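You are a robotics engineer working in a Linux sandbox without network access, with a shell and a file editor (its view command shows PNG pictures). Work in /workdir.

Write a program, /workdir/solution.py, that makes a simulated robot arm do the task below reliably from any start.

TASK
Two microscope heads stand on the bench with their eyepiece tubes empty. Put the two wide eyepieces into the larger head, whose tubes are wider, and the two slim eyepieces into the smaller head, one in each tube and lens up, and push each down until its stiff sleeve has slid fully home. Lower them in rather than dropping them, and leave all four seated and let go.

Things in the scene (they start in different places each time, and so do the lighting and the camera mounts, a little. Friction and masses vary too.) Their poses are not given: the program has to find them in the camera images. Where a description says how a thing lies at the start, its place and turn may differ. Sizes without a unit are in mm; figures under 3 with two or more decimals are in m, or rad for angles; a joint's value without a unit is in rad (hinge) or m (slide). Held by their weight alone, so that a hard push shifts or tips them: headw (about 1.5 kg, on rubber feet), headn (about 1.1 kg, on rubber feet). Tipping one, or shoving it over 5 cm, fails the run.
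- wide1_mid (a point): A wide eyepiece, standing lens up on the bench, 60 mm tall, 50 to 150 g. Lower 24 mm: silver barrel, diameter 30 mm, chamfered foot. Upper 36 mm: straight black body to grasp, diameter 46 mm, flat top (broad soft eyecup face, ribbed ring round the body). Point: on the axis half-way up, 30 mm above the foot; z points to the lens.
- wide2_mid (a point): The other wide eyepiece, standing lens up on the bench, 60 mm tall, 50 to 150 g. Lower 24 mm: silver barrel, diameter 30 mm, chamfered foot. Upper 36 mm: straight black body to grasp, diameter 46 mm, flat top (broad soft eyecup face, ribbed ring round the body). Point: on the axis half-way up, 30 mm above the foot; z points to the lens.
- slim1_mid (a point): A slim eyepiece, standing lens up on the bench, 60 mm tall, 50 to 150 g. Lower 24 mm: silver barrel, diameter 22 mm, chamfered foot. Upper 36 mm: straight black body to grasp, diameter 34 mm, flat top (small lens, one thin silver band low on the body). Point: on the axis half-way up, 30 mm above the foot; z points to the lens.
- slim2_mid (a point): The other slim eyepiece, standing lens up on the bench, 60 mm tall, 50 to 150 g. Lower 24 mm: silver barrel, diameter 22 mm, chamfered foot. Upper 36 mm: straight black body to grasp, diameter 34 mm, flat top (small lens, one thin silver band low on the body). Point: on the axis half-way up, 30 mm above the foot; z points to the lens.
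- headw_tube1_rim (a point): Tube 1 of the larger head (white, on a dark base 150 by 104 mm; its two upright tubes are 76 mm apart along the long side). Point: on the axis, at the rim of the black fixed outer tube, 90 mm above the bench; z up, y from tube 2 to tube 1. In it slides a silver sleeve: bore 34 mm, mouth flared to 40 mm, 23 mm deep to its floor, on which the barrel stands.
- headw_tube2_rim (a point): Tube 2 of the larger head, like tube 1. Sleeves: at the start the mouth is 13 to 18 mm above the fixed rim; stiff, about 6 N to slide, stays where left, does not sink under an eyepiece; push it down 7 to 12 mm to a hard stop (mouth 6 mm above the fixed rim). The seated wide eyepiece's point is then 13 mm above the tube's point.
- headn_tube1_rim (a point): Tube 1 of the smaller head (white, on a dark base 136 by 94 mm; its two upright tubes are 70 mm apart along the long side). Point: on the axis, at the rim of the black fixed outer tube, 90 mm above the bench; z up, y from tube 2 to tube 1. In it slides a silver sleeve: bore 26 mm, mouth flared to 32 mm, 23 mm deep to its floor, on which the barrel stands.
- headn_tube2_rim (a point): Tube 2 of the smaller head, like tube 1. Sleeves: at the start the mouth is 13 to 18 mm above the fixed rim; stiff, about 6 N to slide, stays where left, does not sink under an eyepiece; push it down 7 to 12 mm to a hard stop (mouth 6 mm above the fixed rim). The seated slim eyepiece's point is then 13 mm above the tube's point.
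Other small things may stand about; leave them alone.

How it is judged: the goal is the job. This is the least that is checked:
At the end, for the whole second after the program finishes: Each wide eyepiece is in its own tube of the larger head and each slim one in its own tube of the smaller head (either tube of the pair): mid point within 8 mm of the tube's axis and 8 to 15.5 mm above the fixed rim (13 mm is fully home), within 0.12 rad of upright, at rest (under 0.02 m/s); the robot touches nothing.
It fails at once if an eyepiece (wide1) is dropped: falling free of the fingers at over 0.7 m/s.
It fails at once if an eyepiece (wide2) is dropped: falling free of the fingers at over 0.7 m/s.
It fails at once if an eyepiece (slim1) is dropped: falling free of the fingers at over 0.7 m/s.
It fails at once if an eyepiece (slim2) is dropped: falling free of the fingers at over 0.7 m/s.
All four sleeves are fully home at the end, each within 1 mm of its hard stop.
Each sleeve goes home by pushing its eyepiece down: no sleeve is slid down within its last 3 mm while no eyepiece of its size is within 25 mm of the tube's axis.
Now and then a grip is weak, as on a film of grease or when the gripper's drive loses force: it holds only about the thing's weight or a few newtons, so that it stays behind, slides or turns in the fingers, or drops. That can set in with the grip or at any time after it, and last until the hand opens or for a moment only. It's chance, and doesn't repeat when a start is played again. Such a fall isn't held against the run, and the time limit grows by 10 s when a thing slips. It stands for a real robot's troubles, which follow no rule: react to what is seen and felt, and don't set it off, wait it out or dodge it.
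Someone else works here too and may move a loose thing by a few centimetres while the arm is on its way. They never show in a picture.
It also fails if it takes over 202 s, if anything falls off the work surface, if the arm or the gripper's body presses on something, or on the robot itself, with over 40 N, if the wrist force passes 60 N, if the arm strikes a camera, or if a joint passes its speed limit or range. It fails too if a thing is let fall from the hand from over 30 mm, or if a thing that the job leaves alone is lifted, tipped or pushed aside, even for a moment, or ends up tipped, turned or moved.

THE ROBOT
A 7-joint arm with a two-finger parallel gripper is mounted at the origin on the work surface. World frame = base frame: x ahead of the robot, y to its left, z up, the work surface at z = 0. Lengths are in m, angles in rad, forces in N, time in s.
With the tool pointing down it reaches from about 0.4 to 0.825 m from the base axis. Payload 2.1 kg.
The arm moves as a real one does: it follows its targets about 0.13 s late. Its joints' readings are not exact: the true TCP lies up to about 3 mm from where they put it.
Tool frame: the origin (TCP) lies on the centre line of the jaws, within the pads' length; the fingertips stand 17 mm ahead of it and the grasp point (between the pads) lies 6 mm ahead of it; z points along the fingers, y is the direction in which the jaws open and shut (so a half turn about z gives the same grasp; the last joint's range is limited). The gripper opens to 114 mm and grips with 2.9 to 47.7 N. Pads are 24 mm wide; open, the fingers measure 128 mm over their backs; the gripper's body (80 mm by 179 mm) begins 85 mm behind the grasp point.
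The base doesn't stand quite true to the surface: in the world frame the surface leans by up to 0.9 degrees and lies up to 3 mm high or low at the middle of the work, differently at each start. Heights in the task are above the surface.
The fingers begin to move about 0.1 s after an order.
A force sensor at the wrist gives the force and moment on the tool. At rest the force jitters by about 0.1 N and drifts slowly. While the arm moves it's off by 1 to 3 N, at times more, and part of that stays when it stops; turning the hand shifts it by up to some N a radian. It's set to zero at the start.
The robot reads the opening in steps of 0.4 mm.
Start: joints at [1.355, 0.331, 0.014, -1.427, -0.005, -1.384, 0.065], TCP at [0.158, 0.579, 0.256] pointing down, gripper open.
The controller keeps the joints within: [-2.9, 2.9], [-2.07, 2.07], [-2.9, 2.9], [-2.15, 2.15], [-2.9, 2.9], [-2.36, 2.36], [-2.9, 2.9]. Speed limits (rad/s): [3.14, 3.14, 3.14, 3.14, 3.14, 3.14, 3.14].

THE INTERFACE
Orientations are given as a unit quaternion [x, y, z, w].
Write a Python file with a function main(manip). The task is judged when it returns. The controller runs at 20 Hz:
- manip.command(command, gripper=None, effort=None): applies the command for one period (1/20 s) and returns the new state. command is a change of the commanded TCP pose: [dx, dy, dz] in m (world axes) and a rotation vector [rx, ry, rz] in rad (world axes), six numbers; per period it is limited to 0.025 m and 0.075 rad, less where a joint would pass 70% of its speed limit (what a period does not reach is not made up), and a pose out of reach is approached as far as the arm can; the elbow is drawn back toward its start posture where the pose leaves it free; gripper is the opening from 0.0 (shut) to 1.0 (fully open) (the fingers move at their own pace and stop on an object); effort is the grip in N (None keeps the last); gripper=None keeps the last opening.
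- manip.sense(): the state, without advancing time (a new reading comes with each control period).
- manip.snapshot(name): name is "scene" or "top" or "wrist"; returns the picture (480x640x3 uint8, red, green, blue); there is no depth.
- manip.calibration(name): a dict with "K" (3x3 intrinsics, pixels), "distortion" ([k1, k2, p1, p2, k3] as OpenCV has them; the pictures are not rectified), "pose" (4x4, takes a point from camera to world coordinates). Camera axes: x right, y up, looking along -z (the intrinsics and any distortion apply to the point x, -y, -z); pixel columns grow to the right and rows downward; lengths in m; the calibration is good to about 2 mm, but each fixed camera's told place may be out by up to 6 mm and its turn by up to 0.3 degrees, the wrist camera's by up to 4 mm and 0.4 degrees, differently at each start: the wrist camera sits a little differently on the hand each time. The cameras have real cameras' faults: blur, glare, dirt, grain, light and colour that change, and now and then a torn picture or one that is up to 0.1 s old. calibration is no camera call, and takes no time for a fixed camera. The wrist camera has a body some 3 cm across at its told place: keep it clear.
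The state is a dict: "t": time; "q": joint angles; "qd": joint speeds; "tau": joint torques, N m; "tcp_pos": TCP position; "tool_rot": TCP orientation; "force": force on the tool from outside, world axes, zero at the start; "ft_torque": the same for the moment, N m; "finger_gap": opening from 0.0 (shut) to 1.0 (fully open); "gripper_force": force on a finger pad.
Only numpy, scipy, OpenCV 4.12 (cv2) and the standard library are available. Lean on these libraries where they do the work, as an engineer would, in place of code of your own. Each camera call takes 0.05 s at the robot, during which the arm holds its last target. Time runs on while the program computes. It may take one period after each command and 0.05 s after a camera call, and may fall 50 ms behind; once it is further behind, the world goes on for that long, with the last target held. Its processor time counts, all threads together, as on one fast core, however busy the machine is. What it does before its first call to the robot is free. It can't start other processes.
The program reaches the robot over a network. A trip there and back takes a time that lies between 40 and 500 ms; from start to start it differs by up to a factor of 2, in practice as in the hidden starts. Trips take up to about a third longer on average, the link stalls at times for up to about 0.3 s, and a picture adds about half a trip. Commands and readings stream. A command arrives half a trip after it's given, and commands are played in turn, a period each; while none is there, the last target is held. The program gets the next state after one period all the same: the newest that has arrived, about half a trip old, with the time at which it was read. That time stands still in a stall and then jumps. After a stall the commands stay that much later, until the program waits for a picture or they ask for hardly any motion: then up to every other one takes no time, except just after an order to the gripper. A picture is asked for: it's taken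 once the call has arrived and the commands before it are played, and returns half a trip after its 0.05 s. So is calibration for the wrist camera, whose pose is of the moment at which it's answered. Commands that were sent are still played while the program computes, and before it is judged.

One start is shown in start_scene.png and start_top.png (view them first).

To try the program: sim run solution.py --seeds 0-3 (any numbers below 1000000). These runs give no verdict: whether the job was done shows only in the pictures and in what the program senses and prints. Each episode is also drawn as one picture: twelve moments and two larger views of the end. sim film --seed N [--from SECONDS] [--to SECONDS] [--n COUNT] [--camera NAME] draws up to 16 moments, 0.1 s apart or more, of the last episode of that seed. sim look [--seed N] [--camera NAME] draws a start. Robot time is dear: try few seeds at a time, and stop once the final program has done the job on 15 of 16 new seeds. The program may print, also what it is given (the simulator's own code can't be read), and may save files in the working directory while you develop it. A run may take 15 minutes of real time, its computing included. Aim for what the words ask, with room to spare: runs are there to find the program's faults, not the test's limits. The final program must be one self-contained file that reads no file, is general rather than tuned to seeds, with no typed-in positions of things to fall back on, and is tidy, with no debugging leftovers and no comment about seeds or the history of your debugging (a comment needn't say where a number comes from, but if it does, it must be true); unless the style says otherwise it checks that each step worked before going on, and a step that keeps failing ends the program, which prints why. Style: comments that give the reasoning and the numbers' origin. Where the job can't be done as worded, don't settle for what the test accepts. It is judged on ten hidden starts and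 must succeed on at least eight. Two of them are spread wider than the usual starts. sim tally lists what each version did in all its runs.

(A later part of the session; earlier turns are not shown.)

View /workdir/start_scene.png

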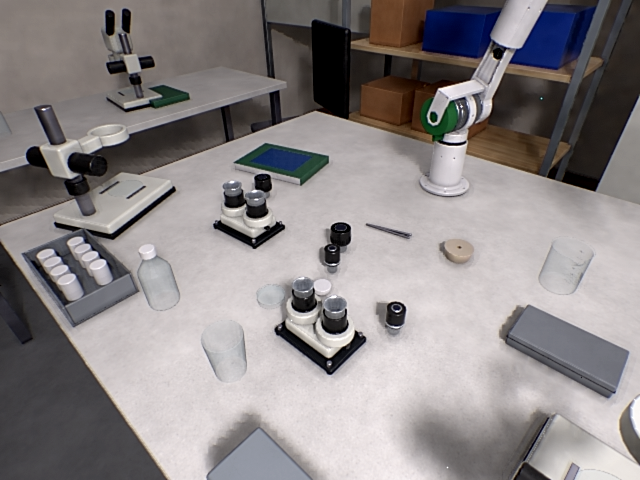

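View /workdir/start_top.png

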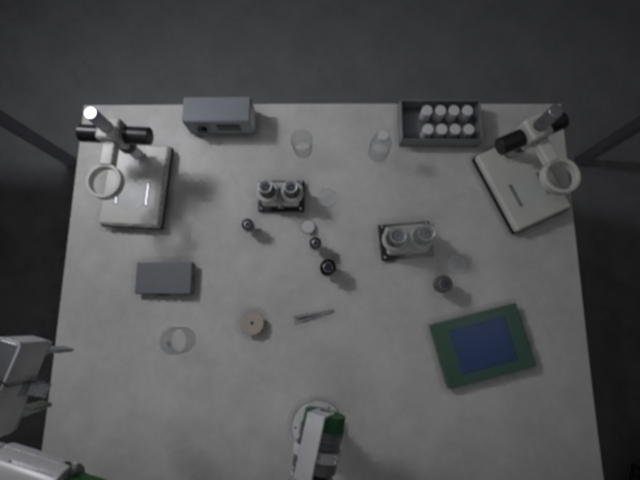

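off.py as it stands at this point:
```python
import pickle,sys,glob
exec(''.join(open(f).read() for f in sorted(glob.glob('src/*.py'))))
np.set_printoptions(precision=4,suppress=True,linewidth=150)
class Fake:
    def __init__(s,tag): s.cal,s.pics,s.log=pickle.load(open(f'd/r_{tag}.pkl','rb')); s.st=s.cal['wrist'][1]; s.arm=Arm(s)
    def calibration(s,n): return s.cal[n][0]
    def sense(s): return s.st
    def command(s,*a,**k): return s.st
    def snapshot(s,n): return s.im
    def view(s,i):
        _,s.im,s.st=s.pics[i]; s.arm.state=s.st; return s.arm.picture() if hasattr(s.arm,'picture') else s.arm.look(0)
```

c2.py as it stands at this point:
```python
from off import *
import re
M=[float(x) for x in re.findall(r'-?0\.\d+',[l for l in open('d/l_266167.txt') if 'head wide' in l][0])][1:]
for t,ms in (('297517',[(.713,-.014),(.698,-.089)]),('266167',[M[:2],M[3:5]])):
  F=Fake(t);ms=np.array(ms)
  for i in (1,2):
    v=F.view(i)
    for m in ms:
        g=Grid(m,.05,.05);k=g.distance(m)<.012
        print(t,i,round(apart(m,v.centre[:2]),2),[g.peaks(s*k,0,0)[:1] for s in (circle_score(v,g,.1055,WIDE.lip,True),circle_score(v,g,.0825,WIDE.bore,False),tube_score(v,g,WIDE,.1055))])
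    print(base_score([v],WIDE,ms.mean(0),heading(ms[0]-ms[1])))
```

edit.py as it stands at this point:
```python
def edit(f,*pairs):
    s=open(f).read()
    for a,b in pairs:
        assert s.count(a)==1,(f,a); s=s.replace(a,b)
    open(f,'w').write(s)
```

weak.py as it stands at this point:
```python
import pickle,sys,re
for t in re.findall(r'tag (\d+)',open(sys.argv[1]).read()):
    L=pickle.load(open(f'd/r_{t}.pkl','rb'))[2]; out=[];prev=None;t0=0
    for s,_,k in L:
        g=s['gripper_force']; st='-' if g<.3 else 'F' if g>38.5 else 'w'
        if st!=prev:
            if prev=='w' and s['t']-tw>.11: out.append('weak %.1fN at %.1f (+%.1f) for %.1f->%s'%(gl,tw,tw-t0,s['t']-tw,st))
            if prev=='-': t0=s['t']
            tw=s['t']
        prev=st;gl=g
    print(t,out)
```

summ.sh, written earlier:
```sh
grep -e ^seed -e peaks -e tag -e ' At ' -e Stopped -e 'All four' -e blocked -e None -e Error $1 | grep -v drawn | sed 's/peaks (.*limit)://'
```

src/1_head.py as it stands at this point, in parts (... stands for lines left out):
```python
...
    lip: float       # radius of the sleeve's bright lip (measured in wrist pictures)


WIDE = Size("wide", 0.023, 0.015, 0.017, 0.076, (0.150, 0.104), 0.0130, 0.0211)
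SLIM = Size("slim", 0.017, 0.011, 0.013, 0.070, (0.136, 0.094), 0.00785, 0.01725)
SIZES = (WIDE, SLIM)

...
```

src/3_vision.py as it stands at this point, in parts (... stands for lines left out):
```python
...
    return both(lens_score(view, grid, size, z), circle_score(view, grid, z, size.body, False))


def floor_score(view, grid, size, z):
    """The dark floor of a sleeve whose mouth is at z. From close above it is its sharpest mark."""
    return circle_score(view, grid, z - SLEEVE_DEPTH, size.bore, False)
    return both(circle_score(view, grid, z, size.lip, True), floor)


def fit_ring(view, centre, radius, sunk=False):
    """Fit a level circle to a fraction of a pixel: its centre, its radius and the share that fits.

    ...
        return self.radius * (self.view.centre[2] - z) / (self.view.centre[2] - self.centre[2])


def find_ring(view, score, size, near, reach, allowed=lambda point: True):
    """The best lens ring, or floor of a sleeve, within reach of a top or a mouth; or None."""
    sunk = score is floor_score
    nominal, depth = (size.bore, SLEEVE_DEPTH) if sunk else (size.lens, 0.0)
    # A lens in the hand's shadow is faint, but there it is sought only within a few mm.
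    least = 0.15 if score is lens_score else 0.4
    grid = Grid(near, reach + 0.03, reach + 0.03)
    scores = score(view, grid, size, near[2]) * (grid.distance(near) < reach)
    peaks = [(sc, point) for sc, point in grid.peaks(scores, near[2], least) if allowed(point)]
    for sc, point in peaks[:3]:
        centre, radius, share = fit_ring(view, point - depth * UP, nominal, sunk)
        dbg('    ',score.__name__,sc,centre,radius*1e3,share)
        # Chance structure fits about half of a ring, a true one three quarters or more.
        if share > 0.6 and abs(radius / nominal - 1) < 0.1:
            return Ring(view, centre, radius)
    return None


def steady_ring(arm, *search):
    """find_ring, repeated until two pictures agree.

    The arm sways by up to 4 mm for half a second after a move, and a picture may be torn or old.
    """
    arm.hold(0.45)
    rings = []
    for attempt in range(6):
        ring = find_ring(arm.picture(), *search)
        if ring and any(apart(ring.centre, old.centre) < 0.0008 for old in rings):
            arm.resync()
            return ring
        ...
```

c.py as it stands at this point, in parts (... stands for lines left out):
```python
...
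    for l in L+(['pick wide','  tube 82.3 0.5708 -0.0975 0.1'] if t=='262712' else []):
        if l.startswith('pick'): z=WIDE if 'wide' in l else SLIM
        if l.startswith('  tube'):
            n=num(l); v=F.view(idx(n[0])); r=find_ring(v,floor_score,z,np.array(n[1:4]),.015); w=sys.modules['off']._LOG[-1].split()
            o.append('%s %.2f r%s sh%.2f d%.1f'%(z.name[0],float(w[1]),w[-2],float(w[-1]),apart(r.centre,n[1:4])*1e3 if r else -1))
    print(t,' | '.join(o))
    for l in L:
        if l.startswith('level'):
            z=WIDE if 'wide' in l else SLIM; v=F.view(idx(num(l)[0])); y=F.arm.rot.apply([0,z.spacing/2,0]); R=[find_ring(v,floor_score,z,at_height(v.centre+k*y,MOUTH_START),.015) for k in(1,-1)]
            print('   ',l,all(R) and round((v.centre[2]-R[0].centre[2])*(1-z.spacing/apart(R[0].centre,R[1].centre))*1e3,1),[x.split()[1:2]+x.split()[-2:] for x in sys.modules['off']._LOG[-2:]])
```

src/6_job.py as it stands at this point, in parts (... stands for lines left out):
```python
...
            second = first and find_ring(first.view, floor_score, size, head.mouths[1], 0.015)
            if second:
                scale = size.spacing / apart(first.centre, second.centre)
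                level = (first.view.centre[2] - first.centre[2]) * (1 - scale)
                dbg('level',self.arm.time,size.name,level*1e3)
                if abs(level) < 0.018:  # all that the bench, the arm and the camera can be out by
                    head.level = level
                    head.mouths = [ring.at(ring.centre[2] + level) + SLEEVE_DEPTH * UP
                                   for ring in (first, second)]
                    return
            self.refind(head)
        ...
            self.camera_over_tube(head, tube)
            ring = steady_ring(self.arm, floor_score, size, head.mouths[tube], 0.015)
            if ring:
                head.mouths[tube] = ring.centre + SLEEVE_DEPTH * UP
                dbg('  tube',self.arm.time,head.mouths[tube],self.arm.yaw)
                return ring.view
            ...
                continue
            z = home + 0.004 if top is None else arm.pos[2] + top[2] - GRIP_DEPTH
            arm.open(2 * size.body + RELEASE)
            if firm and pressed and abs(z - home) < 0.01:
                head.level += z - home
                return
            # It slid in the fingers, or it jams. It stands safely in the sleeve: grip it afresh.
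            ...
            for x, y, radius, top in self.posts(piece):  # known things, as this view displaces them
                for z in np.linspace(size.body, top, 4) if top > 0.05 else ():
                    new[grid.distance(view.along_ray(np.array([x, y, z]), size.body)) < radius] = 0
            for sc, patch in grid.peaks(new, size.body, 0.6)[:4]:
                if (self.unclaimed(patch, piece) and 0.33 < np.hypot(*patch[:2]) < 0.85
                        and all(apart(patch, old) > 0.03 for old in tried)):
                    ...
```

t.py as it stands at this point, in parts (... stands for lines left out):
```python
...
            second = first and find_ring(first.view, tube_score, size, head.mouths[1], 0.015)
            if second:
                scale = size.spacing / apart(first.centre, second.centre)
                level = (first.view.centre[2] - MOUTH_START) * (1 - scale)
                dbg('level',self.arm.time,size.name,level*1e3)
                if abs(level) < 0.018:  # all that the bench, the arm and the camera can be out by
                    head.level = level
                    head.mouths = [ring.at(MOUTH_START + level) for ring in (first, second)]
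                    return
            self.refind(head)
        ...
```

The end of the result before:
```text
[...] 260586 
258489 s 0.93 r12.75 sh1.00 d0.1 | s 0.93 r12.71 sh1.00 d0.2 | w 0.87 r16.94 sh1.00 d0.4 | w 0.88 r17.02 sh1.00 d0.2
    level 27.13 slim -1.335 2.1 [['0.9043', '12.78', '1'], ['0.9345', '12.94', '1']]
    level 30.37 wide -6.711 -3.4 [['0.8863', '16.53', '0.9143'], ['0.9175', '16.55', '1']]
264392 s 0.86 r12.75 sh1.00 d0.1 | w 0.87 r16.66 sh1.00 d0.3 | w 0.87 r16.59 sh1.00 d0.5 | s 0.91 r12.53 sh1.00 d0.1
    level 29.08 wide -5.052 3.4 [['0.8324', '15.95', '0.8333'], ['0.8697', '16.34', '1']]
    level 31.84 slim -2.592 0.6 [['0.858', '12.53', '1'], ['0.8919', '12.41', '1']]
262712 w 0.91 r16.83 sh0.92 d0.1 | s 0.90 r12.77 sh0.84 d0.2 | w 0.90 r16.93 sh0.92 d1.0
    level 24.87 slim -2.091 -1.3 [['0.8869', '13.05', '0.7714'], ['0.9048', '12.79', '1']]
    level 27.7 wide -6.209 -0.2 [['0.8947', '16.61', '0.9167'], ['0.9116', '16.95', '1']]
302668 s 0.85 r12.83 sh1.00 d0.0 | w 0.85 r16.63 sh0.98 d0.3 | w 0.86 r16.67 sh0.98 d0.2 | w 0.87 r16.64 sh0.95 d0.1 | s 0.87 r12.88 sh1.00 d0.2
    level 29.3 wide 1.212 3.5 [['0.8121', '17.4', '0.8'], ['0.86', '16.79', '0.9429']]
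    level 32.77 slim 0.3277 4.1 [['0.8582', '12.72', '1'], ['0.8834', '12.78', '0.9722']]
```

```bash
cd /workdir; grep -h '  tube ' d/l_256523.txt; sed -i 's/0.015, 0.017, 0.076/0.015, 0.0166, 0.076/; s/0.011, 0.013, 0.070/0.011, 0.0126, 0.070/; s/    bore: float      # radius of the sleeve.s bore/    floor: float     # radius of the sleeve'"'"'s dark floor (measured in wrist pictures)/' src/1_head.py; sed -i 's/size\.bore/size.floor/' src/3_vision.py; python3 c.py | grep -e 256523 -e 286372 -e level; cat > c2.py <<'E'
from off import *
I=[];F=Fake('256523')
for x in [float(l.split()[1]) for l in open('d/l_256523.txt') if l.startswith('  tube')]:
        v=F.view(int(np.argmin([abs(p[2]['t']-x) for p in F.pics]))); u=v.pixels(at_height(v.centre,.1)).astype(int); c=v.log[u[1]-60:u[1]+60,u[0]-60:u[0]+60]
        I.append(cv2.resize(np.clip((c+2)*90,0,255).astype('u1'),(400,400),interpolation=cv2.INTER_CUBIC))
cv2.imwrite('m1.jpg',np.hstack(I))
E
python3 c2.py
```

View /workdir/m1.jpg

```text
  tube 32.86 [0.5641 0.1624 0.1065] 0.6374
  tube 54.44 [ 0.6101 -0.2002  0.1019] 0.9098
  tube 75.68 [ 0.6013 -0.2707  0.1025] -1.29
  tube 97.44 [0.5372 0.0914 0.1075] 0.6993
256523 w 0.52 r16.88 sh0.72 d0.7 | s 0.78 r12.45 sh0.81 d0.1 | s 0.83 r12.47 sh0.88 d0.1 | w 0.48 r16.01 sh0.83 d0.7
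286372 w 0.85 r17.21 sh0.86 d1.3 | w 0.85 r16.29 sh0.94 d0.3 | w 0.84 r16.4 sh0.88 d0.2 | s 0.93 r12.83 sh1.00 d0.1 | s 0.93 r12.82 sh1.00 d0.2
    level 27.13 slim -1.335 2.1 [['0.9183', '12.78', '1'], ['0.9319', '12.94', '1']]
    level 30.37 wide -6.711 -3.2 [['0.9026', '16.5', '0.9143'], ['0.9214', '16.55', '1']]
    level 29.08 wide -5.052 3.4 [['0.8364', '15.95', '0.8333'], ['0.8809', '16.34', '1']]
    level 31.84 slim -2.592 0.6 [['0.8799', '12.53', '1'], ['0.9052', '12.41', '1']]
    level 24.87 slim -2.091 -1.0 [['0.8987', '13.01', '0.7714'], ['0.9085', '12.8', '1']]
    level 27.7 wide -6.209 -0.2 [['0.8984', '16.61', '0.9167'], ['0.9079', '16.95', '1']]
    level 29.3 wide 1.212 3.5 [['0.805', '17.4', '0.8'], ['0.8605', '16.79', '0.9429']]
    level 32.77 slim 0.3277 4.1 [['0.8701', '12.72', '1'], ['0.8861', '12.78', '0.9722']]
```

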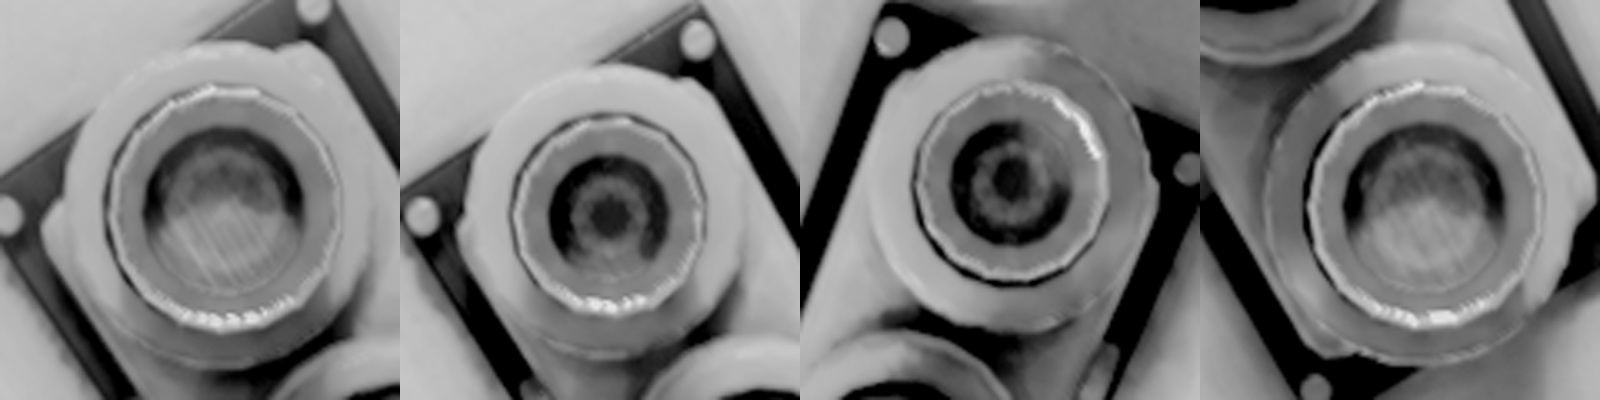

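```bash
cd /workdir; python3 - <<'E'
from edit import edit
s=open('src/3_vision.py').read()
a,b=s.index('def floor_score('),s.index('def fit_ring(')
s=s[:a]+'''def sleeve_marks(view, grid, size, z):
    """The scores of an empty sleeve's bright lip, at z, and of its dark floor."""
    return (circle_score(view, grid, z, size.lip, True),
            circle_score(view, grid, z - SLEEVE_DEPTH, size.floor, False))


def tube_score(view, grid, size, z):
    """A sleeve from afar. Seen aslant its floor is partly hidden, and seems up to 7 mm shifted."""
    lip, floor = sleeve_marks(view, grid, size, z)
    return both(lip, cv2.dilate(floor, np.ones((15, 15))))


def mouth_score(view, grid, size, z):
    """A sleeve from close above. Side light fades the lip and top light the floor, so add them."""
    return sum(sleeve_marks(view, grid, size, z)) / 2


'''+s[b:]
a,b=s.index('def find_ring('),s.index('def steady_ring(')
s=s[:a]+'''def find_ring(view, score, size, near, reach, allowed=lambda point: True):
    """The best lens ring, or with mouth_score the best mouth, within reach of a point; or None."""
    marks = ([(size.lip, 0.0), (size.floor, SLEEVE_DEPTH)] if score is mouth_score
             else [(size.lens, 0.0)])
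    # A lens in the hand's shadow is faint, but there it is sought only within a few mm.
    least = 0.15 if score is lens_score else 0.38
    grid = Grid(near, reach + 0.03, reach + 0.03)
    scores = score(view, grid, size, near[2]) * (grid.distance(near) < reach)
    peaks = [(sc, point) for sc, point in grid.peaks(scores, near[2], least) if allowed(point)]
    for sc, point in peaks[:3]:
        fits = []
        for nominal, depth in marks:
            centre, radius, share = fit_ring(view, point - depth * UP, nominal, sunk=depth > 0)
            dbg('    ',score.__name__,sc,centre,radius*1e3,share)
            # Chance structure fits about half of a ring, a true one usually three quarters or more.
            if share > 0.6 and abs(radius / nominal - 1) < 0.1:
                fits.append((share, centre + depth * UP, radius))
        if fits:
            _, best, radius = max(fits, key=lambda fit: fit[0])
            agreeing = [centre for _, centre, _ in fits if apart(centre, best) < 0.0015]
            return Ring(view, np.mean(agreeing, axis=0), radius)
    return None


'''+s[b:]
open('src/3_vision.py','w').write(s)
s=open('src/6_job.py').read().replace('floor_score','mouth_score');open('src/6_job.py','w').write(s)
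edit('src/6_job.py',('''[ring.at(ring.centre[2] + level) + SLEEVE_DEPTH * UP
                                   for ring in (first, second)]''','[ring.at(MOUTH_START + level) for ring in (first, second)]'),('first.centre[2]) *','MOUTH_START) *'),('ring.centre + SLEEVE_DEPTH * UP','ring.centre'),
('''            if firm and pressed and abs(z - home) < 0.01:
''','''            if firm and pressed and z < home + 0.01:  # a foot on the lip would stop 23 mm high
'''))
E
sed -i 's/floor_score/mouth_score/g' c.py; python3 c.py | cut -c1-130
cat > build.py <<'E'
import glob,re
s=''.join(open(f).read() for f in sorted(glob.glob('src/[1-8]*.py')))
s=''.join(l for l in s.splitlines(True) if 'dbg(' not in l)
s=s.replace('[(sc, point) for sc, point in','[point for _, point in').replace('for sc, point in peaks','for point in peaks').replace('for sc, patch','for _, patch')
open('solution.py','w').write(s)
E
python3 build.py; awk 'length>100{print FILENAME":"FNR": "$0}' solution.py; sed -n '/^class Job/,$p' solution.py | sed -n '/^class Job:/,$p'
```

```bash
cd /workdir; cat src/*.py harness.py > t.py; sim run t.py --seeds 5 > o2.txt;  sim run t.py --seeds 20-25 >> o2.txt; sh summ.sh o2.txt; python3 weak.py o2.txt;  grep push o2.txt | awk '{printf "%.1f ",$(NF-1)}'; echo; grep ' pick' o2.txt | awk '{printf "%s ",$NF}'; echo; grep -e ' cal' -e ' level' -e '\[(0' o2.txt | sed 's/array([^)]*)//g' | tr -s ' ' | paste - - - - -
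```

```text
301918 w 0.72 r16.42 sh1.00 d0.3 | w 0.71 r16.45 sh0.98 d0.2 | s 0.75 r12.51 sh1.00 d0.1 | s 0.76 r12.51 sh1.00 d0.1
252153 w 0.63 r16.47 sh0.97 d0.3 | w 0.71 r16.27 sh1.00 d0.3 | s 0.73 r12.49 sh1.00 d0.1 | s 0.76 r12.57 sh1.00 d0.2
259937 s 0.77 r12.48 sh1.00 d0.1 | w 0.77 r16.22 sh1.00 d0.3 | w 0.72 r16.19 sh1.00 d0.1 | s 0.73 r12.47 sh1.00 d0.2
297517 w 0.66 r16.4 sh0.88 d0.1 | s 0.70 r12.25 sh0.95 d0.1 | s 0.69 r12.13 sh0.88 d0.1 | w 0.71 r16.45 sh0.92 d0.3
275069 w 0.66 r16.46 sh0.97 d0.3 | s 0.68 r12.43 sh1.00 d0.2 | w 0.70 r16.42 sh0.89 d0.2 | s 0.73 r12.44 sh1.00 d0.2
256523 w 0.56 r17.21 sh0.86 d0.6 | s 0.69 r12.45 sh0.81 d0.1 | s 0.73 r12.47 sh0.88 d0.1 | w 0.54 r17.19 sh0.80 d0.5
266167 s 0.69 r12.29 sh0.98 d0.1 | w 0.71 r16.48 sh0.94 d0.2 | s 0.69 r12.2 sh1.00 d0.0 | w 0.74 r16.4 sh0.97 d0.3
286372 w 0.64 r17.22 sh0.86 d1.1 | w 0.75 r16.29 sh0.94 d0.2 | w 0.72 r16.4 sh0.88 d0.1 | s 0.77 r12.83 sh1.00 d0.0 | s 0.75 r12.8
260586 
258489 s 0.80 r12.75 sh1.00 d0.1 | s 0.75 r12.71 sh1.00 d0.1 | w 0.76 r16.94 sh1.00 d0.2 | w 0.72 r17.02 sh1.00 d0.1
    level 27.13 slim -1.335 0.3 [['0.7301', '17.64', '0.7344'], ['0.7301', '12.94', '1']]
    level 30.37 wide -6.711 -4.7 [['0.7701', '21.26', '0.875'], ['0.7701', '16.55', '1']]
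264392 s 0.77 r12.75 sh1.00 d0.1 | w 0.69 r16.66 sh1.00 d0.1 | w 0.75 r16.59 sh1.00 d0.2 | s 0.78 r12.53 sh1.00 d0.0
    level 29.08 wide -5.052 -4.8 [['0.7433', '21.27', '0.8125'], ['0.7433', '16.34', '1']]
    level 31.84 slim -2.592 -1.0 [['0.7729', '17.47', '0.9219'], ['0.7729', '12.41', '1']]
262712 w 0.77 r16.83 sh0.92 d0.1 | s 0.75 r12.76 sh0.84 d0.1 | w 0.68 r16.93 sh0.92 d0.9
    level 24.87 slim -2.091 -1.5 [['0.7489', '17.23', '0.8594'], ['0.7489', '12.8', '1']]
    level 27.7 wide -6.209 -3.2 [['0.7415', '21.26', '0.7812'], ['0.7415', '16.95', '1']]
302668 s 0.73 r12.83 sh1.00 d0.0 | w 0.68 r16.63 sh0.98 d0.2 | w 0.72 r16.67 sh0.98 d0.1 | w 0.73 r16.64 sh0.95 d0.1 | s 0.75 r12.
    level 29.3 wide 1.212 2.8 [['0.7146', '21.67', '0.9219'], ['0.7146', '16.79', '0.9429']]
    level 32.77 slim 0.3277 2.0 [['0.7573', '17.64', '0.9062'], ['0.7573', '12.78', '0.9722']]
solution.py:181:         """A straight move whose speed rises and falls as a half-cosine, which rocks the arm least."""
solution.py:314:         lift = np.array([[CELL, 0, self.origin[0]], [0, CELL, self.origin[1]], [0, 0, z], [0, 0, 1]])
solution.py:360:     """For each centre, the share of a circle that is a bright line (ridge) or a dark disc's edge."""
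solution.py:544:         sides += [(0, k * size.body, 0.032, 1, k), ((foot - half) / 2, k * size.barrel, 0.018, 1, 0),
solution.py:589:         """The head as upright cylinders (x, y, radius, top): tubes, collars and base, generously."""
solution.py:697:             choices = [(wide_score + slim_score, wide, slim) for (wide_score, wide), (slim_score, slim)
solution.py:705:                 tops = [p for _, p in REACH_GRID.peaks(score, HEIGHT, STANDING) if self.unclaimed(p)]
solution.py:757:             self.arm.camera_over(head.middle, heading(across * np.sign(across @ head.middle)), TRAVEL_Z)
solution.py:974:         """Find a lost eyepiece: note where it stands, or return (middle, lens heading) if it lies."""
class Job:
    def __init__(self, manip):
        self.arm = Arm(manip)
        self.heads = {}
        self.loose = []
        self.views = []         # the survey's pictures
        self.first_places = []  # of the eyepieces in those
        self.bumps = []         # posts where a finger was stopped, so that the next yaw differs

    def posts(self, but=None):
        return ([post for head in self.heads.values() for post in head.posts()] + self.bumps
                + [(*e.top[:2], e.size.body, HEIGHT) for e in self.loose if e is not but])

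    def unclaimed(self, point, but=None):
        """Whether a point is clear of the heads and of the known eyepieces."""
        return (not any(head.covers(point) for head in self.heads.values())
                and all(apart(point, e.top) > 0.025 for e in self.loose if e is not but))

    def view_from_above(self, point):
        self.arm.camera_over(point, heading(point), SURVEY_Z)
        self.arm.hold(0.3)
        return self.arm.picture()

    def survey(self):
        views = self.views
        for stations in (STATIONS, MORE_STATIONS):
            views += [self.view_from_above(reach * unit(bearing)) for reach, bearing in stations]
            self.heads, self.loose = {}, []
            choices = [(wide_score + slim_score, wide, slim) for (wide_score, wide), (slim_score, slim)
                       in product(*(find_heads(views, REACH_GRID, size) for size in SIZES))
                       if apart(np.mean(wide, axis=0), np.mean(slim, axis=0)) > SLIM.base[1]]
            if choices:
                _, wide, slim = max(choices, key=lambda choice: choice[0])
                self.heads = {WIDE: Head(WIDE, wide), SLIM: Head(SLIM, slim)}
            for size in SIZES:
                score = fuse(views, REACH_GRID, eyepiece_score, size, HEIGHT)
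                tops = [p for _, p in REACH_GRID.peaks(score, HEIGHT, STANDING) if self.unclaimed(p)]
                self.loose += [Eyepiece(size, top) for top in tops[:2]]
            if len(self.heads) == 2 and len(self.loose) == 4:
                self.first_places = [piece.top for piece in self.loose]
                return
        raise JobFailed(f"found only {len(self.heads)} heads and {len(self.loose)} eyepieces")

    def sight(self, piece, yaw):
        """Update a standing eyepiece's place from straight above; it may have been moved."""
        for _ in range(3):
            self.arm.camera_over(piece.top, yaw, TRAVEL_Z)
            ring = steady_ring(self.arm, eyepiece_score, piece.size, at_height(piece.top, HEIGHT),
                               0.07, lambda point: self.unclaimed(point, piece))
            if ring is None:
                break
            piece.top = ring.centre
            if apart(ring.centre, ring.view.centre) < 0.015:
                for other in self.loose:  # so may a neighbour that the fingers have to miss
                    if other is not piece and apart(other.top, piece.top) < 0.14:
                        seen = find_ring(ring.view, eyepiece_score, other.size, other.top, 0.05,
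                                         lambda point: self.unclaimed(point, other))
                        other.top = seen.centre if seen else other.top
                return
        raise StepFailed(f"a {piece.size.name} eyepiece is not standing where it was")

    def calibrate(self):
        """Correct the camera's place on the hand, whose error (4 mm) exceeds a tube's play (2 mm).

        The error turns with the hand and an eyepiece does not, so two yaws tell them apart. A third
        shows whether the eyepiece was moved meanwhile.
        """
        arm = self.arm
        for piece in sorted(self.loose, key=lambda e: apart(e.top, arm.pos)):
            rows, seen = [], []
            try:
                for yaw in np.array([1, 0, -1]) * np.copysign(1.3, arm.yaw - heading(piece.top)):
                    self.sight(piece, heading(piece.top) + yaw)
                    rows.extend(np.c_[-arm.rot.as_matrix()[:2, :2], np.eye(2)])
                    seen.extend(piece.top[:2])
            except StepFailed:
                continue
            solution = np.linalg.lstsq(rows, seen, rcond=None)[0]
            if abs(rows @ solution - seen).max() < 0.0015:
                arm.mount[:2] += solution[:2]
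                return
        raise JobFailed("the wrist camera could not be calibrated")

    def measure(self, head):
        """Confirm a head from close by. Its tubes' known spacing gives their height."""
        size = head.size
        for _ in range(3):
            across = head.axes()[1]  # the camera looks along this, so the fingers hide no tube
            self.arm.camera_over(head.middle, heading(across * np.sign(across @ head.middle)), TRAVEL_Z)
            first = steady_ring(self.arm, mouth_score, size, head.mouths[0], 0.015)
            second = first and find_ring(first.view, mouth_score, size, head.mouths[1], 0.015)
            if second:
                scale = size.spacing / apart(first.centre, second.centre)
                level = (first.view.centre[2] - MOUTH_START) * (1 - scale)
                if abs(level) < 0.018:  # all that the bench, the arm and the camera can be out by
                    head.level = level
                    head.mouths = [ring.at(MOUTH_START + level) for ring in (first, second)]
                    return
            self.refind(head)
        raise JobFailed(f"the {size.name} head's tubes cannot be measured")

    def pick(self, piece):
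        arm, size = self.arm, piece.size
        gap = 2 * size.body + APPROACH
        arm.jaws(gap)
        for _ in range(4):
            yaw = best_yaw(piece.top - GRIP_DEPTH * UP, gap, self.posts(piece), arm.yaw)
            self.sight(piece, yaw)
            grasp, posts = piece.top - GRIP_DEPTH * UP, self.posts(piece)
            most = room(grasp, best_yaw(grasp, gap, posts, yaw), gap, posts)
            if room(grasp, yaw, gap, posts) < min(most, 0.018) - 0.005:
                continue  # something was moved, and another yaw is now better
            # A last look with the fingertips 20 mm above it shows whether it is still there. The
            # line of sight is now slanted, and so gives the height of the top as well.
            arm.move(at_height(piece.top, TRAVEL_Z - 0.04))
            arm.move(at_height(piece.top, HEIGHT + TIP + 0.02))
            ring = steady_ring(arm, lens_score, size, piece.top, 0.01)
            z = ring.height_over(piece.top) if ring else np.inf
            if abs(z - HEIGHT) < 0.016 and apart(ring.at(z), piece.top) < 0.004:
                piece.top = ring.at(z)
                arm.move(at_height(piece.top, arm.target[2]))
                self.reach_and_grip(size, z - GRIP_DEPTH)
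                arm.rise()
                self.check_held(piece)
                return
            arm.rise()
        raise StepFailed(f"a {size.name} eyepiece could not be pinned down")

    def reach_and_grip(self, size, z):
        """At 30 mm/s, half a second of delay presses a finger that meets something with 45 N."""
        arm = self.arm
        if arm.lower(z, 0.03, 6.0, arm.force):
            for side in (-1, 1):
                tip = arm.pos + arm.rot.apply([0, side * (arm.gap / 2 + 0.007), TIP])
                self.bumps.append((*tip[:2], 0.005, tip[2] + 0.01))
            raise StepFailed("the fingers met something on the way down")
        arm.hold(0.1)
        arm.grip(2 * size.body)

    def check_held(self, piece):
        if self.arm.gap < 2 * piece.size.body - 0.004:
            raise StepFailed(f"a {piece.size.name} eyepiece slipped out of the fingers")

    def held_top(self, size, view, slides):
        """From the TCP to the held eyepiece's top, trying these slides upward; None if unknown."""
        arm = self.arm
        for slide in slides:
            ring = find_ring(view, lens_score, size, arm.pos + (GRIP_DEPTH + slide) * UP, 0.005)
            if ring is None:
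                continue
            # Seen aslant, sliding by 5 mm looks like sitting 2.5 mm off centre, which is more
            # than a grasp leaves. The ring's size tells a slide from a turn in the fingers.
            z = ring.height_over(arm.pos)
            if abs(z - arm.pos[2] - GRIP_DEPTH) < 0.005:
                z = arm.pos[2] + GRIP_DEPTH
            if abs(ring.radius_at(z) / size.lens - 1) < 0.06:
                return ring.at(z) - arm.pos
        # In the hand's shadow the lens may not show. Then trust a grip that has always felt firm;
        # the force on the way down is the check.
        return None if arm.slackened else GRIP_DEPTH * UP

    def camera_over_tube(self, head, tube):
        """With the hand already turned to keep its fingers clear of the other tube."""
        mouth = head.mouths[tube]
        posts = [post for post in self.posts() if apart(post[:2], mouth[:2]) > 0.001]
        yaw = best_yaw(at_height(mouth, SEATED_TOP - GRIP_DEPTH), 2 * head.size.body + RELEASE,
                       posts, self.arm.yaw)
        self.arm.camera_over(mouth, yaw, TRAVEL_Z)

    def sight_tube(self, head, tube):
        """Measure an empty tube from straight above, and return the view."""
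        size = head.size
        for _ in range(2):
            self.camera_over_tube(head, tube)
            ring = steady_ring(self.arm, mouth_score, size, head.mouths[tube], 0.015)
            if ring:
                head.mouths[tube] = ring.centre
                return ring.view
            self.refind(head)
        raise StepFailed(f"no empty tube is seen on the {size.name} head")

    def refind(self, head):
        """Find a head again, in case it was moved."""
        view = self.view_from_above(head.middle)
        found = find_heads([view], Grid(head.middle, 0.13, 0.13), head.size, any(head.filled))
        if found:
            _, mouths = max(found, key=lambda pair: pair[0])
            mouths = [view.along_ray(mouth, MOUTH_START + head.level) for mouth in mouths]
            same_order = (mouths[0] - mouths[1]) @ head.axes()[0] > 0
            head.mouths = mouths if same_order else mouths[::-1]

    def enter(self, piece, head, tube):
        """Lower the held barrel most of the way into a sleeve; return the force's zero."""
        arm = self.arm
        for _ in range(3):
            self.check_held(piece)
            view = self.sight_tube(head, tube)
            self.check_held(piece)
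            top = self.held_top(piece.size, view, (0.0, -0.008, -0.016, -0.022))
            if top is None:
                continue
            # With the TCP at `entry` the foot is level with the mouth.
            entry = head.mouths[tube] + HEIGHT * UP - top
            arm.move(at_height(entry, TRAVEL_Z - 0.01))
            arm.move(entry + 0.01 * UP)
            zero = arm.hold(0.8)
            self.check_held(piece)
            # A foot on the lip would slide the sleeve at about 6 N, so stop short of that force.
            # Past the first 10 mm the barrel is in the bore, and a force is only rubbing.
            blocked = arm.lower(entry[2] - 0.016, 0.014, 3.5, zero, comply=True)
            if not blocked or arm.pos[2] < entry[2] - 0.01:
                return zero
            arm.rise()
        raise StepFailed(f"a {piece.size.name} eyepiece does not line up with its tube")

    def push_home(self, head, zero):
        """Push until the sleeve's hard stop is felt through a firm grip, and let go."""
        arm, size = self.arm, head.size
        home = head.level + SEATED_TOP - GRIP_DEPTH
        floor = home - 0.004  # any deeper, and fingers that slide could reach the sleeve
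        regrip_z = None
        for _ in range(5):
            if regrip_z is not None:
                arm.move(at_height(arm.target, max(regrip_z, arm.target[2])))
                zero = arm.hold(0.6)
                self.reach_and_grip(size, regrip_z)
            # The target ends about 6 mm below the stop, as the arm gives. At 10 mm/s half a second
            # of delay adds 13 N, which leaves the force at half of what the wrist may take.
            stopped = False
            while not stopped and arm.pos[2] > floor and arm.target[2] > floor - 0.015:
                stopped = arm.lower(arm.target[2] - 0.002, 0.01, HOME_FORCE, zero, comply=True)
                if arm.weak and arm.pos[2] < home + 0.006:
                    break  # it is down on the sleeve's floor, and this grip would only slide
            pressed = (arm.hold(0.4) - zero)[2] > HOME_FORCE
            arm.relax()
            top = self.held_top(size, arm.picture(), (0.0, 0.008, -0.008, 0.016, -0.016))
            firm = arm.holding and top is not None and top[2] < GRIP_DEPTH + 0.005
            if firm and not pressed and not arm.weak:
                floor -= 0.005  # the bench is lower here than it looked
                regrip_z = None
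                continue
            z = home + 0.004 if top is None else arm.pos[2] + top[2] - GRIP_DEPTH
            arm.open(2 * size.body + RELEASE)
            if firm and pressed and z < home + 0.01:  # a foot on the lip would stop 23 mm high
                head.level += z - home
                return
            # It slid in the fingers, or it jams. It stands safely in the sleeve: grip it afresh.
            regrip_z = z
        raise StepFailed(f"a {size.name} sleeve does not reach its stop")

    def check_seated(self, head, tube):
        """See that the eyepiece stayed down in its tube when the hand left."""
        arm = self.arm
        top = at_height(head.mouths[tube], head.level + SEATED_TOP)
        arm.rise()
        arm.hold(0.3)
        for _ in range(3):
            ring = find_ring(arm.picture(), lens_score, head.size, top, 0.008)
            if ring and apart(ring.centre, top) < 0.006:
                return
        raise StepFailed(f"a {head.size.name} eyepiece is not seen seated in its tube")

    # Recovery.

    def set_down(self, size, z):
        """Lower the held eyepiece until the bench is felt, near the TCP height z, and let go."""
        arm = self.arm
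        zero = arm.hold(0.6)
        arm.lower(z - 0.02, 0.012, 4.0, zero)
        arm.hold(0.3)
        arm.relax()
        arm.open(2 * size.body + APPROACH)

    def back_off(self, piece):
        """After a failure: put back anything still held, and get the hand clear."""
        arm = self.arm
        arm.rise()
        if arm.holding:
            grasp = piece.top - GRIP_DEPTH * UP
            yaw = best_yaw(grasp, 2 * piece.size.body + APPROACH, self.posts(piece), arm.yaw)
            arm.move(at_height(grasp, TRAVEL_Z), yaw, 0.0)
            arm.move(grasp + 0.03 * UP)  # it may hang 25 mm low
            self.set_down(piece.size, grasp[2])
            arm.rise()
        arm.jaws(FULL_GAP)

    def regrip_in_tube(self, head, tube):
        """If an eyepiece stands in the tube, grip it there and return the force's zero."""
        arm, size = self.arm, head.size
        self.camera_over_tube(head, tube)
        top = at_height(head.mouths[tube], head.level + SEATED_TOP + 0.005)
        ring = steady_ring(arm, eyepiece_score, size, top, 0.005)
        if ring is None:
            return None
        arm.jaws(2 * size.body + RELEASE)
        arm.move(ring.centre + (TIP + 0.025) * UP)
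        slanted = steady_ring(arm, lens_score, size, ring.centre, 0.008)
        if slanted is None:
            arm.rise()
            return None
        zero = arm.hold(0.25)
        self.reach_and_grip(size, slanted.height_over(ring.centre) - GRIP_DEPTH)
        return zero

    def search(self, piece, near):
        """Find a lost eyepiece: note where it stands, or return (middle, lens heading) if it lies."""
        arm, size = self.arm, piece.size
        stations = [reach * unit(bearing) for reach, bearing in STATIONS + MORE_STATIONS]
        tried = []
        # The camera sees much further toward the base than away from it.
        first = near + 0.07 * unit(heading(near))
        for station in [first] + sorted(stations, key=lambda point: apart(point, near)):
            view = self.view_from_above(station)
            grid = Grid(station, 0.25, 0.3)
            for _, top in grid.peaks(eyepiece_score(view, grid, size, HEIGHT), HEIGHT, STANDING):
                if self.unclaimed(top, piece):
                    piece.top = top
                    return None
            # On its side it is a dark patch, and one that the survey did not show.
            before = fuse(self.views, grid, blob_score, size, size.body)
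            for top in self.first_places:
                before[grid.distance(top) < 0.05] = 0
            new = blob_score(view, grid, size, size.body) - before
            for x, y, radius, top in self.posts(piece):  # known things, as this view displaces them
                for z in np.linspace(size.body, top, 4) if top > 0.05 else ():
                    new[grid.distance(view.along_ray(np.array([x, y, z]), size.body)) < radius] = 0
            for _, patch in grid.peaks(new, size.body, 0.6)[:4]:
                if (self.unclaimed(patch, piece) and 0.33 < np.hypot(*patch[:2]) < 0.85
                        and all(apart(patch, old) > 0.03 for old in tried)):
                    tried.append(patch)
                    arm.camera_over(patch, heading(patch), TRAVEL_Z)
                    arm.hold(0.8)
                    close = arm.picture()
                    arm.resync()
                    fits = {each: find_lying(close, each, patch) for each in SIZES}
                    score, middle, lens = fits[size]
                    # Lying eyepieces scored 0.51 to 0.72 in trials, and a head's base 0.39.
                    if score >= max(0.48, *(fit[0] for fit in fits.values())):
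                        return middle, lens
        raise JobFailed(f"a {size.name} eyepiece is lost: it neither stands nor lies in reach")

    def bare_spots(self):
        """Places in the middle of the reach, those where the survey showed least detail first."""
        spots = np.array([reach * unit(bearing) for reach in np.arange(0.45, 0.7, 0.03)
                          for bearing in np.arange(-0.6, 0.61, 0.06)])
        lattice = np.arange(-0.04, 0.041, 0.002)
        patches = spots[:, None] + np.array(list(product(lattice, lattice, [0.0])))
        detail = np.full(len(spots), np.inf)
        for view in self.views:
            seen = view.sample(patches).reshape(len(spots), len(lattice), -1)
            detail = np.fmin(detail, np.hypot(*np.gradient(seen, axis=(1, 2))).max(axis=(1, 2)))
        return [spots[i] for i in np.argsort(detail) if detail[i] < max(2.5 * detail.min(), 0.08)]

    def grips(self, piece, middle, lens, shares):
        """The (side, lean) at which the hand can take a lying eyepiece, leaning toward its lens.

        side is 1 with the camera at the lens end and -1 with it at the foot.
        """
        gap, posts = 2 * piece.size.body + APPROACH, self.posts(piece)
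        for share, side in product(np.radians(shares), (1, -1)):
            yaw, lean = heading(side * unit(lens)), side * share
            if can_lean(middle, yaw, lean) and room(middle, yaw, gap, posts, lean) > 0.004:
                yield side, lean

    def plan_transfer(self, piece, middle, lens):
        """Poses (body's middle, yaw, lean) to take and leave a lying eyepiece; whether it stands.

        The hand cannot lie flat on the bench, so the quarter turn is shared: it grips leaning
        toward the lens and lets go leaning the other way, roughly sideways to the arm. Where it
        cannot grip like that, it first lays the eyepiece down somewhere that it can.
        """
        gap, posts, spots = 2 * piece.size.body + APPROACH, self.posts(piece), self.bare_spots()
        halves = (35, 45, 25, 55)

        def free(pos, yaw, lean):
            return room(pos, yaw, gap, posts, lean) > 0.025 and can_lean(pos, yaw, lean)

        for side, lean in self.grips(piece, middle, lens, halves):
            for spot, bias in product(spots, (0.0, 0.35, -0.35, 0.7, -0.7)):
                # Lean over the middle of the bench, where the survey has seen what stands.
                yaw = heading(spot) + np.copysign(np.pi / 2, side * spot[1]) + bias
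                leave = at_height(spot, HEIGHT - BODY_LENGTH / 2), yaw, lean - side * np.pi / 2
                if free(*leave):
                    return (middle, heading(side * unit(lens)), lean), leave, True
        for side, lean in self.grips(piece, middle, lens, (0, -20, -35, -50)):
            for spot, bias in product(spots, (1.0, -1.0, 0.0)):
                place, turned = at_height(spot, piece.size.body), heading(spot) + bias
                leave = place, heading(side * unit(turned)), lean
                if free(*leave) and any(self.grips(piece, place, turned, halves)):
                    return (middle, heading(side * unit(lens)), lean), leave, False
        raise JobFailed(f"there is no room to stand up a fallen {piece.size.name} eyepiece")

    def lean_over(self, middle, yaw, lean, above):
        """Bring the leaning hand above a body's middle; return the TCP height for holding it."""
        arm = self.arm
        level = min(self.heads.values(), key=lambda head: apart(head.middle, middle)).level
        # Holding back 8 mm keeps the fingertips off the bench beside a slim body.
        pos = middle + level * UP - hand_rotation(yaw, lean).apply(0.008 * UP)
        arm.move(at_height(pos, TRAVEL_Z), yaw, 0.0)
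        arm.arrive(at_height(pos, TRAVEL_Z - 0.04), yaw, lean)
        arm.move(pos + above * UP, speed=0.2)
        return pos[2]

    def straighten(self):
        self.arm.move(at_height(self.arm.target, TRAVEL_Z), speed=0.25)
        self.arm.move(self.arm.target, lean=0.0, spin=0.8)

    def recover(self, piece):
        """Leave a lost eyepiece standing at piece.top."""
        for _ in range(3):
            lying = self.search(piece, self.arm.last_held)
            if lying is None:
                return
            take, leave, stands = self.plan_transfer(piece, *lying)
            self.arm.jaws(2 * piece.size.body + APPROACH)
            z = self.lean_over(*take, above=0.045)
            self.arm.hold(0.5)
            self.reach_and_grip(piece.size, z)
            piece.top = at_height(leave[0], HEIGHT)
            self.straighten()
            z = self.lean_over(*leave, above=0.02)
            self.check_held(piece)
            self.set_down(piece.size, z)
            self.straighten()
            if stands:
                return
        raise JobFailed(f"a fallen {piece.size.name} eyepiece cannot be stood up")

    # The whole.

    def fit(self, piece):
        """Seat one eyepiece, picking up after a failure from wherever the eyepiece then is."""
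        arm, head = self.arm, self.heads[piece.size]
        tube = head.filled.index(False)
        arm.last_held = piece.top
        for attempt in range(4):
            try:
                zero = None
                if attempt and apart(arm.last_held, head.mouths[tube]) < 0.04:
                    zero = self.regrip_in_tube(head, tube)
                if zero is None:
                    if attempt:
                        self.recover(piece)
                    self.pick(piece)
                    zero = self.enter(piece, head, tube)
                self.push_home(head, zero)
                self.check_seated(head, tube)
            except StepFailed as failure:
                print(f"At {arm.time:.0f} s: {failure}.")
                self.back_off(piece)
            else:
                head.filled[tube] = True
                self.loose.remove(piece)
                return
        raise JobFailed(f"four attempts with a {piece.size.name} eyepiece failed")

    def run(self):
        self.survey()
        self.calibrate()
        for head in sorted(self.heads.values(), key=lambda h: apart(h.middle, self.arm.pos)):
            self.measure(head)
        # Seated eyepieces reach up to the gripper's body, so those beside a tube go first.
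        mouths = [mouth for head in self.heads.values() for mouth in head.mouths]
        for piece in sorted(self.loose, key=lambda e: apart(mouths, e.top).min()):
            self.fit(piece)


def main(manip):
    try:
        Job(manip).run()
        print("All four eyepieces are seated.")
    except (StepFailed, JobFailed) as failure:
        print(f"Stopped: {failure}.")
```

```text
seed 5: ran (109.69 s, 2.67 s of it while the program computed)
   {'wrist_N': 22.15, 'joint_speed': 0.58}
    tag 262712
    All four eyepieces are seated.
seed 20: ran (117.9 s, 2.63 s of it while the program computed)
   {'wrist_N': 26.15, 'joint_speed': 0.56}; upsets: ['wide1 was moved 26 mm at 16.9 s']
    tag 273765
    All four eyepieces are seated.
seed 21: ran (114.11 s, 3.0 s of it while the program computed)
   {'wrist_N': 25.18, 'joint_speed': 0.58}
    tag 300611
    All four eyepieces are seated.
seed 22: ran (120.91 s, 3.23 s of it while the program computed)
   {'wrist_N': 25.76, 'joint_speed': 0.54}
    tag 264274
    All four eyepieces are seated.
seed 23: ran (116.56 s, 2.83 s of it while the program computed)
   {'wrist_N': 22.07, 'joint_speed': 0.49}; upsets: ['wide1 was moved 27 mm at 16.5 s']
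    tag 268613
    All four eyepieces are seated.
seed 24: ran (113.84 s, 3.12 s of it while the program computed)
   {'wrist_N': 25.77, 'joint_speed': 0.54}; upsets: ['wide1 was moved 35 mm at 50.5 s']
    tag 262960
    All four eyepieces are seated.
seed 25: ran (136.62 s, 2.45 s of it while the program computed)
   {'wrist_N': 27.77, 'joint_speed': 0.58}
    tag 274207
    At 43 s: a wide eyepiece slipped out of the fingers.
    All four eyepieces are seated.
262712 []
273765 []
300611 ['weak 11.4N at 96.3 (+1.6) for 8.6->-']
264274 []
268613 ['weak 7.1N at 58.4 (+0.1) for 0.4->-', 'weak 4.4N at 100.8 (+0.2) for 0.4->-']
262960 []
274207 ['weak 2.9N at 42.2 (+0.4) for 0.6->-']
-0.5 0.8 -0.3 -1.6 0.7 1.4 -2.1 -2.9 -0.5 -3.0 0.0 1.4 -6.5 -6.7 2.1 0.1 -2.8 1.2 2.3 1.4 -1.1 1.2 -0.0 2.1 2.0 -0.4 2.1 0.7 1.2 -1.8 
0.02825 0.03213 0.03108 0.03677 0.05815 0.03052 0.06587 0.0902 0.02572 0.02556 0.03004 0.0373 0.03178 0.091 0.09166 0.106 0.02112 0.04642 0.02704 0.113 0.02734 0.03889 0.04406 0.1505 0.02567 0.02864 0.02086 0.04869 0.066 
 wide [(0.75, ), (0.62, ), (0.51, ), (0.5, )]	 slim [(0.87, ), (0.86, )]	 cal 22.26 [-3.2549 -0.1373] 0.1106	 level 24.43 slim -1.611	 level 27.3 wide -3.954
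 wide [(0.82, ), (0.75, ), (0.48, ), (0.47, )]	 slim [(0.9, ), (0.82, )]	 cal 23.73 [0.1772 1.2882] 0.1377	 level 26.74 slim -0.6607	 level 29.18 wide 2.344
 wide [(0.81, ), (0.71, ), (0.47, ), (0.46, )]	 slim [(0.88, ), (0.86, ), (0.43, )]	 cal 23.33 [-1.7883 0.4154] 0.2185	 level 25.58 wide 5.517	 level 28.37 slim 5.484
 wide [(0.72, ), (0.65, ), (0.55, ), (0.54, )]	 slim [(0.87, ), (0.81, )]	 cal 25.58 [0.4337 0.6256] 0.1009	 level 28.98 slim -5.469	 level 31.94 wide -2.309
 wide [(0.88, ), (0.88, ), (0.42, ), (0.41, )]	 slim [(0.87, ), (0.85, ), (0.44, )]	 cal 25.71 [1.0335 0.0921] 0.06494	 level 28.03 wide 2.711	 level 30.68 slim 4.374
 wide [(0.85, ), (0.84, ), (0.41, ), (0.4, )]	 slim [(0.84, ), (0.83, )]	 cal 23.4 [-4.3019 4.8221] 0.3717	 level 25.72 slim 1.007	 level 28.71 wide -2.044
 wide [(0.81, ), (0.77, ), (0.45, ), (0.44, )]	 slim [(0.89, ), (0.85, )]	 cal 26.82 [0.7283 4.4367] 0.08677	 level 30.22 wide -1.498	 level 33.83 slim -1.562
```

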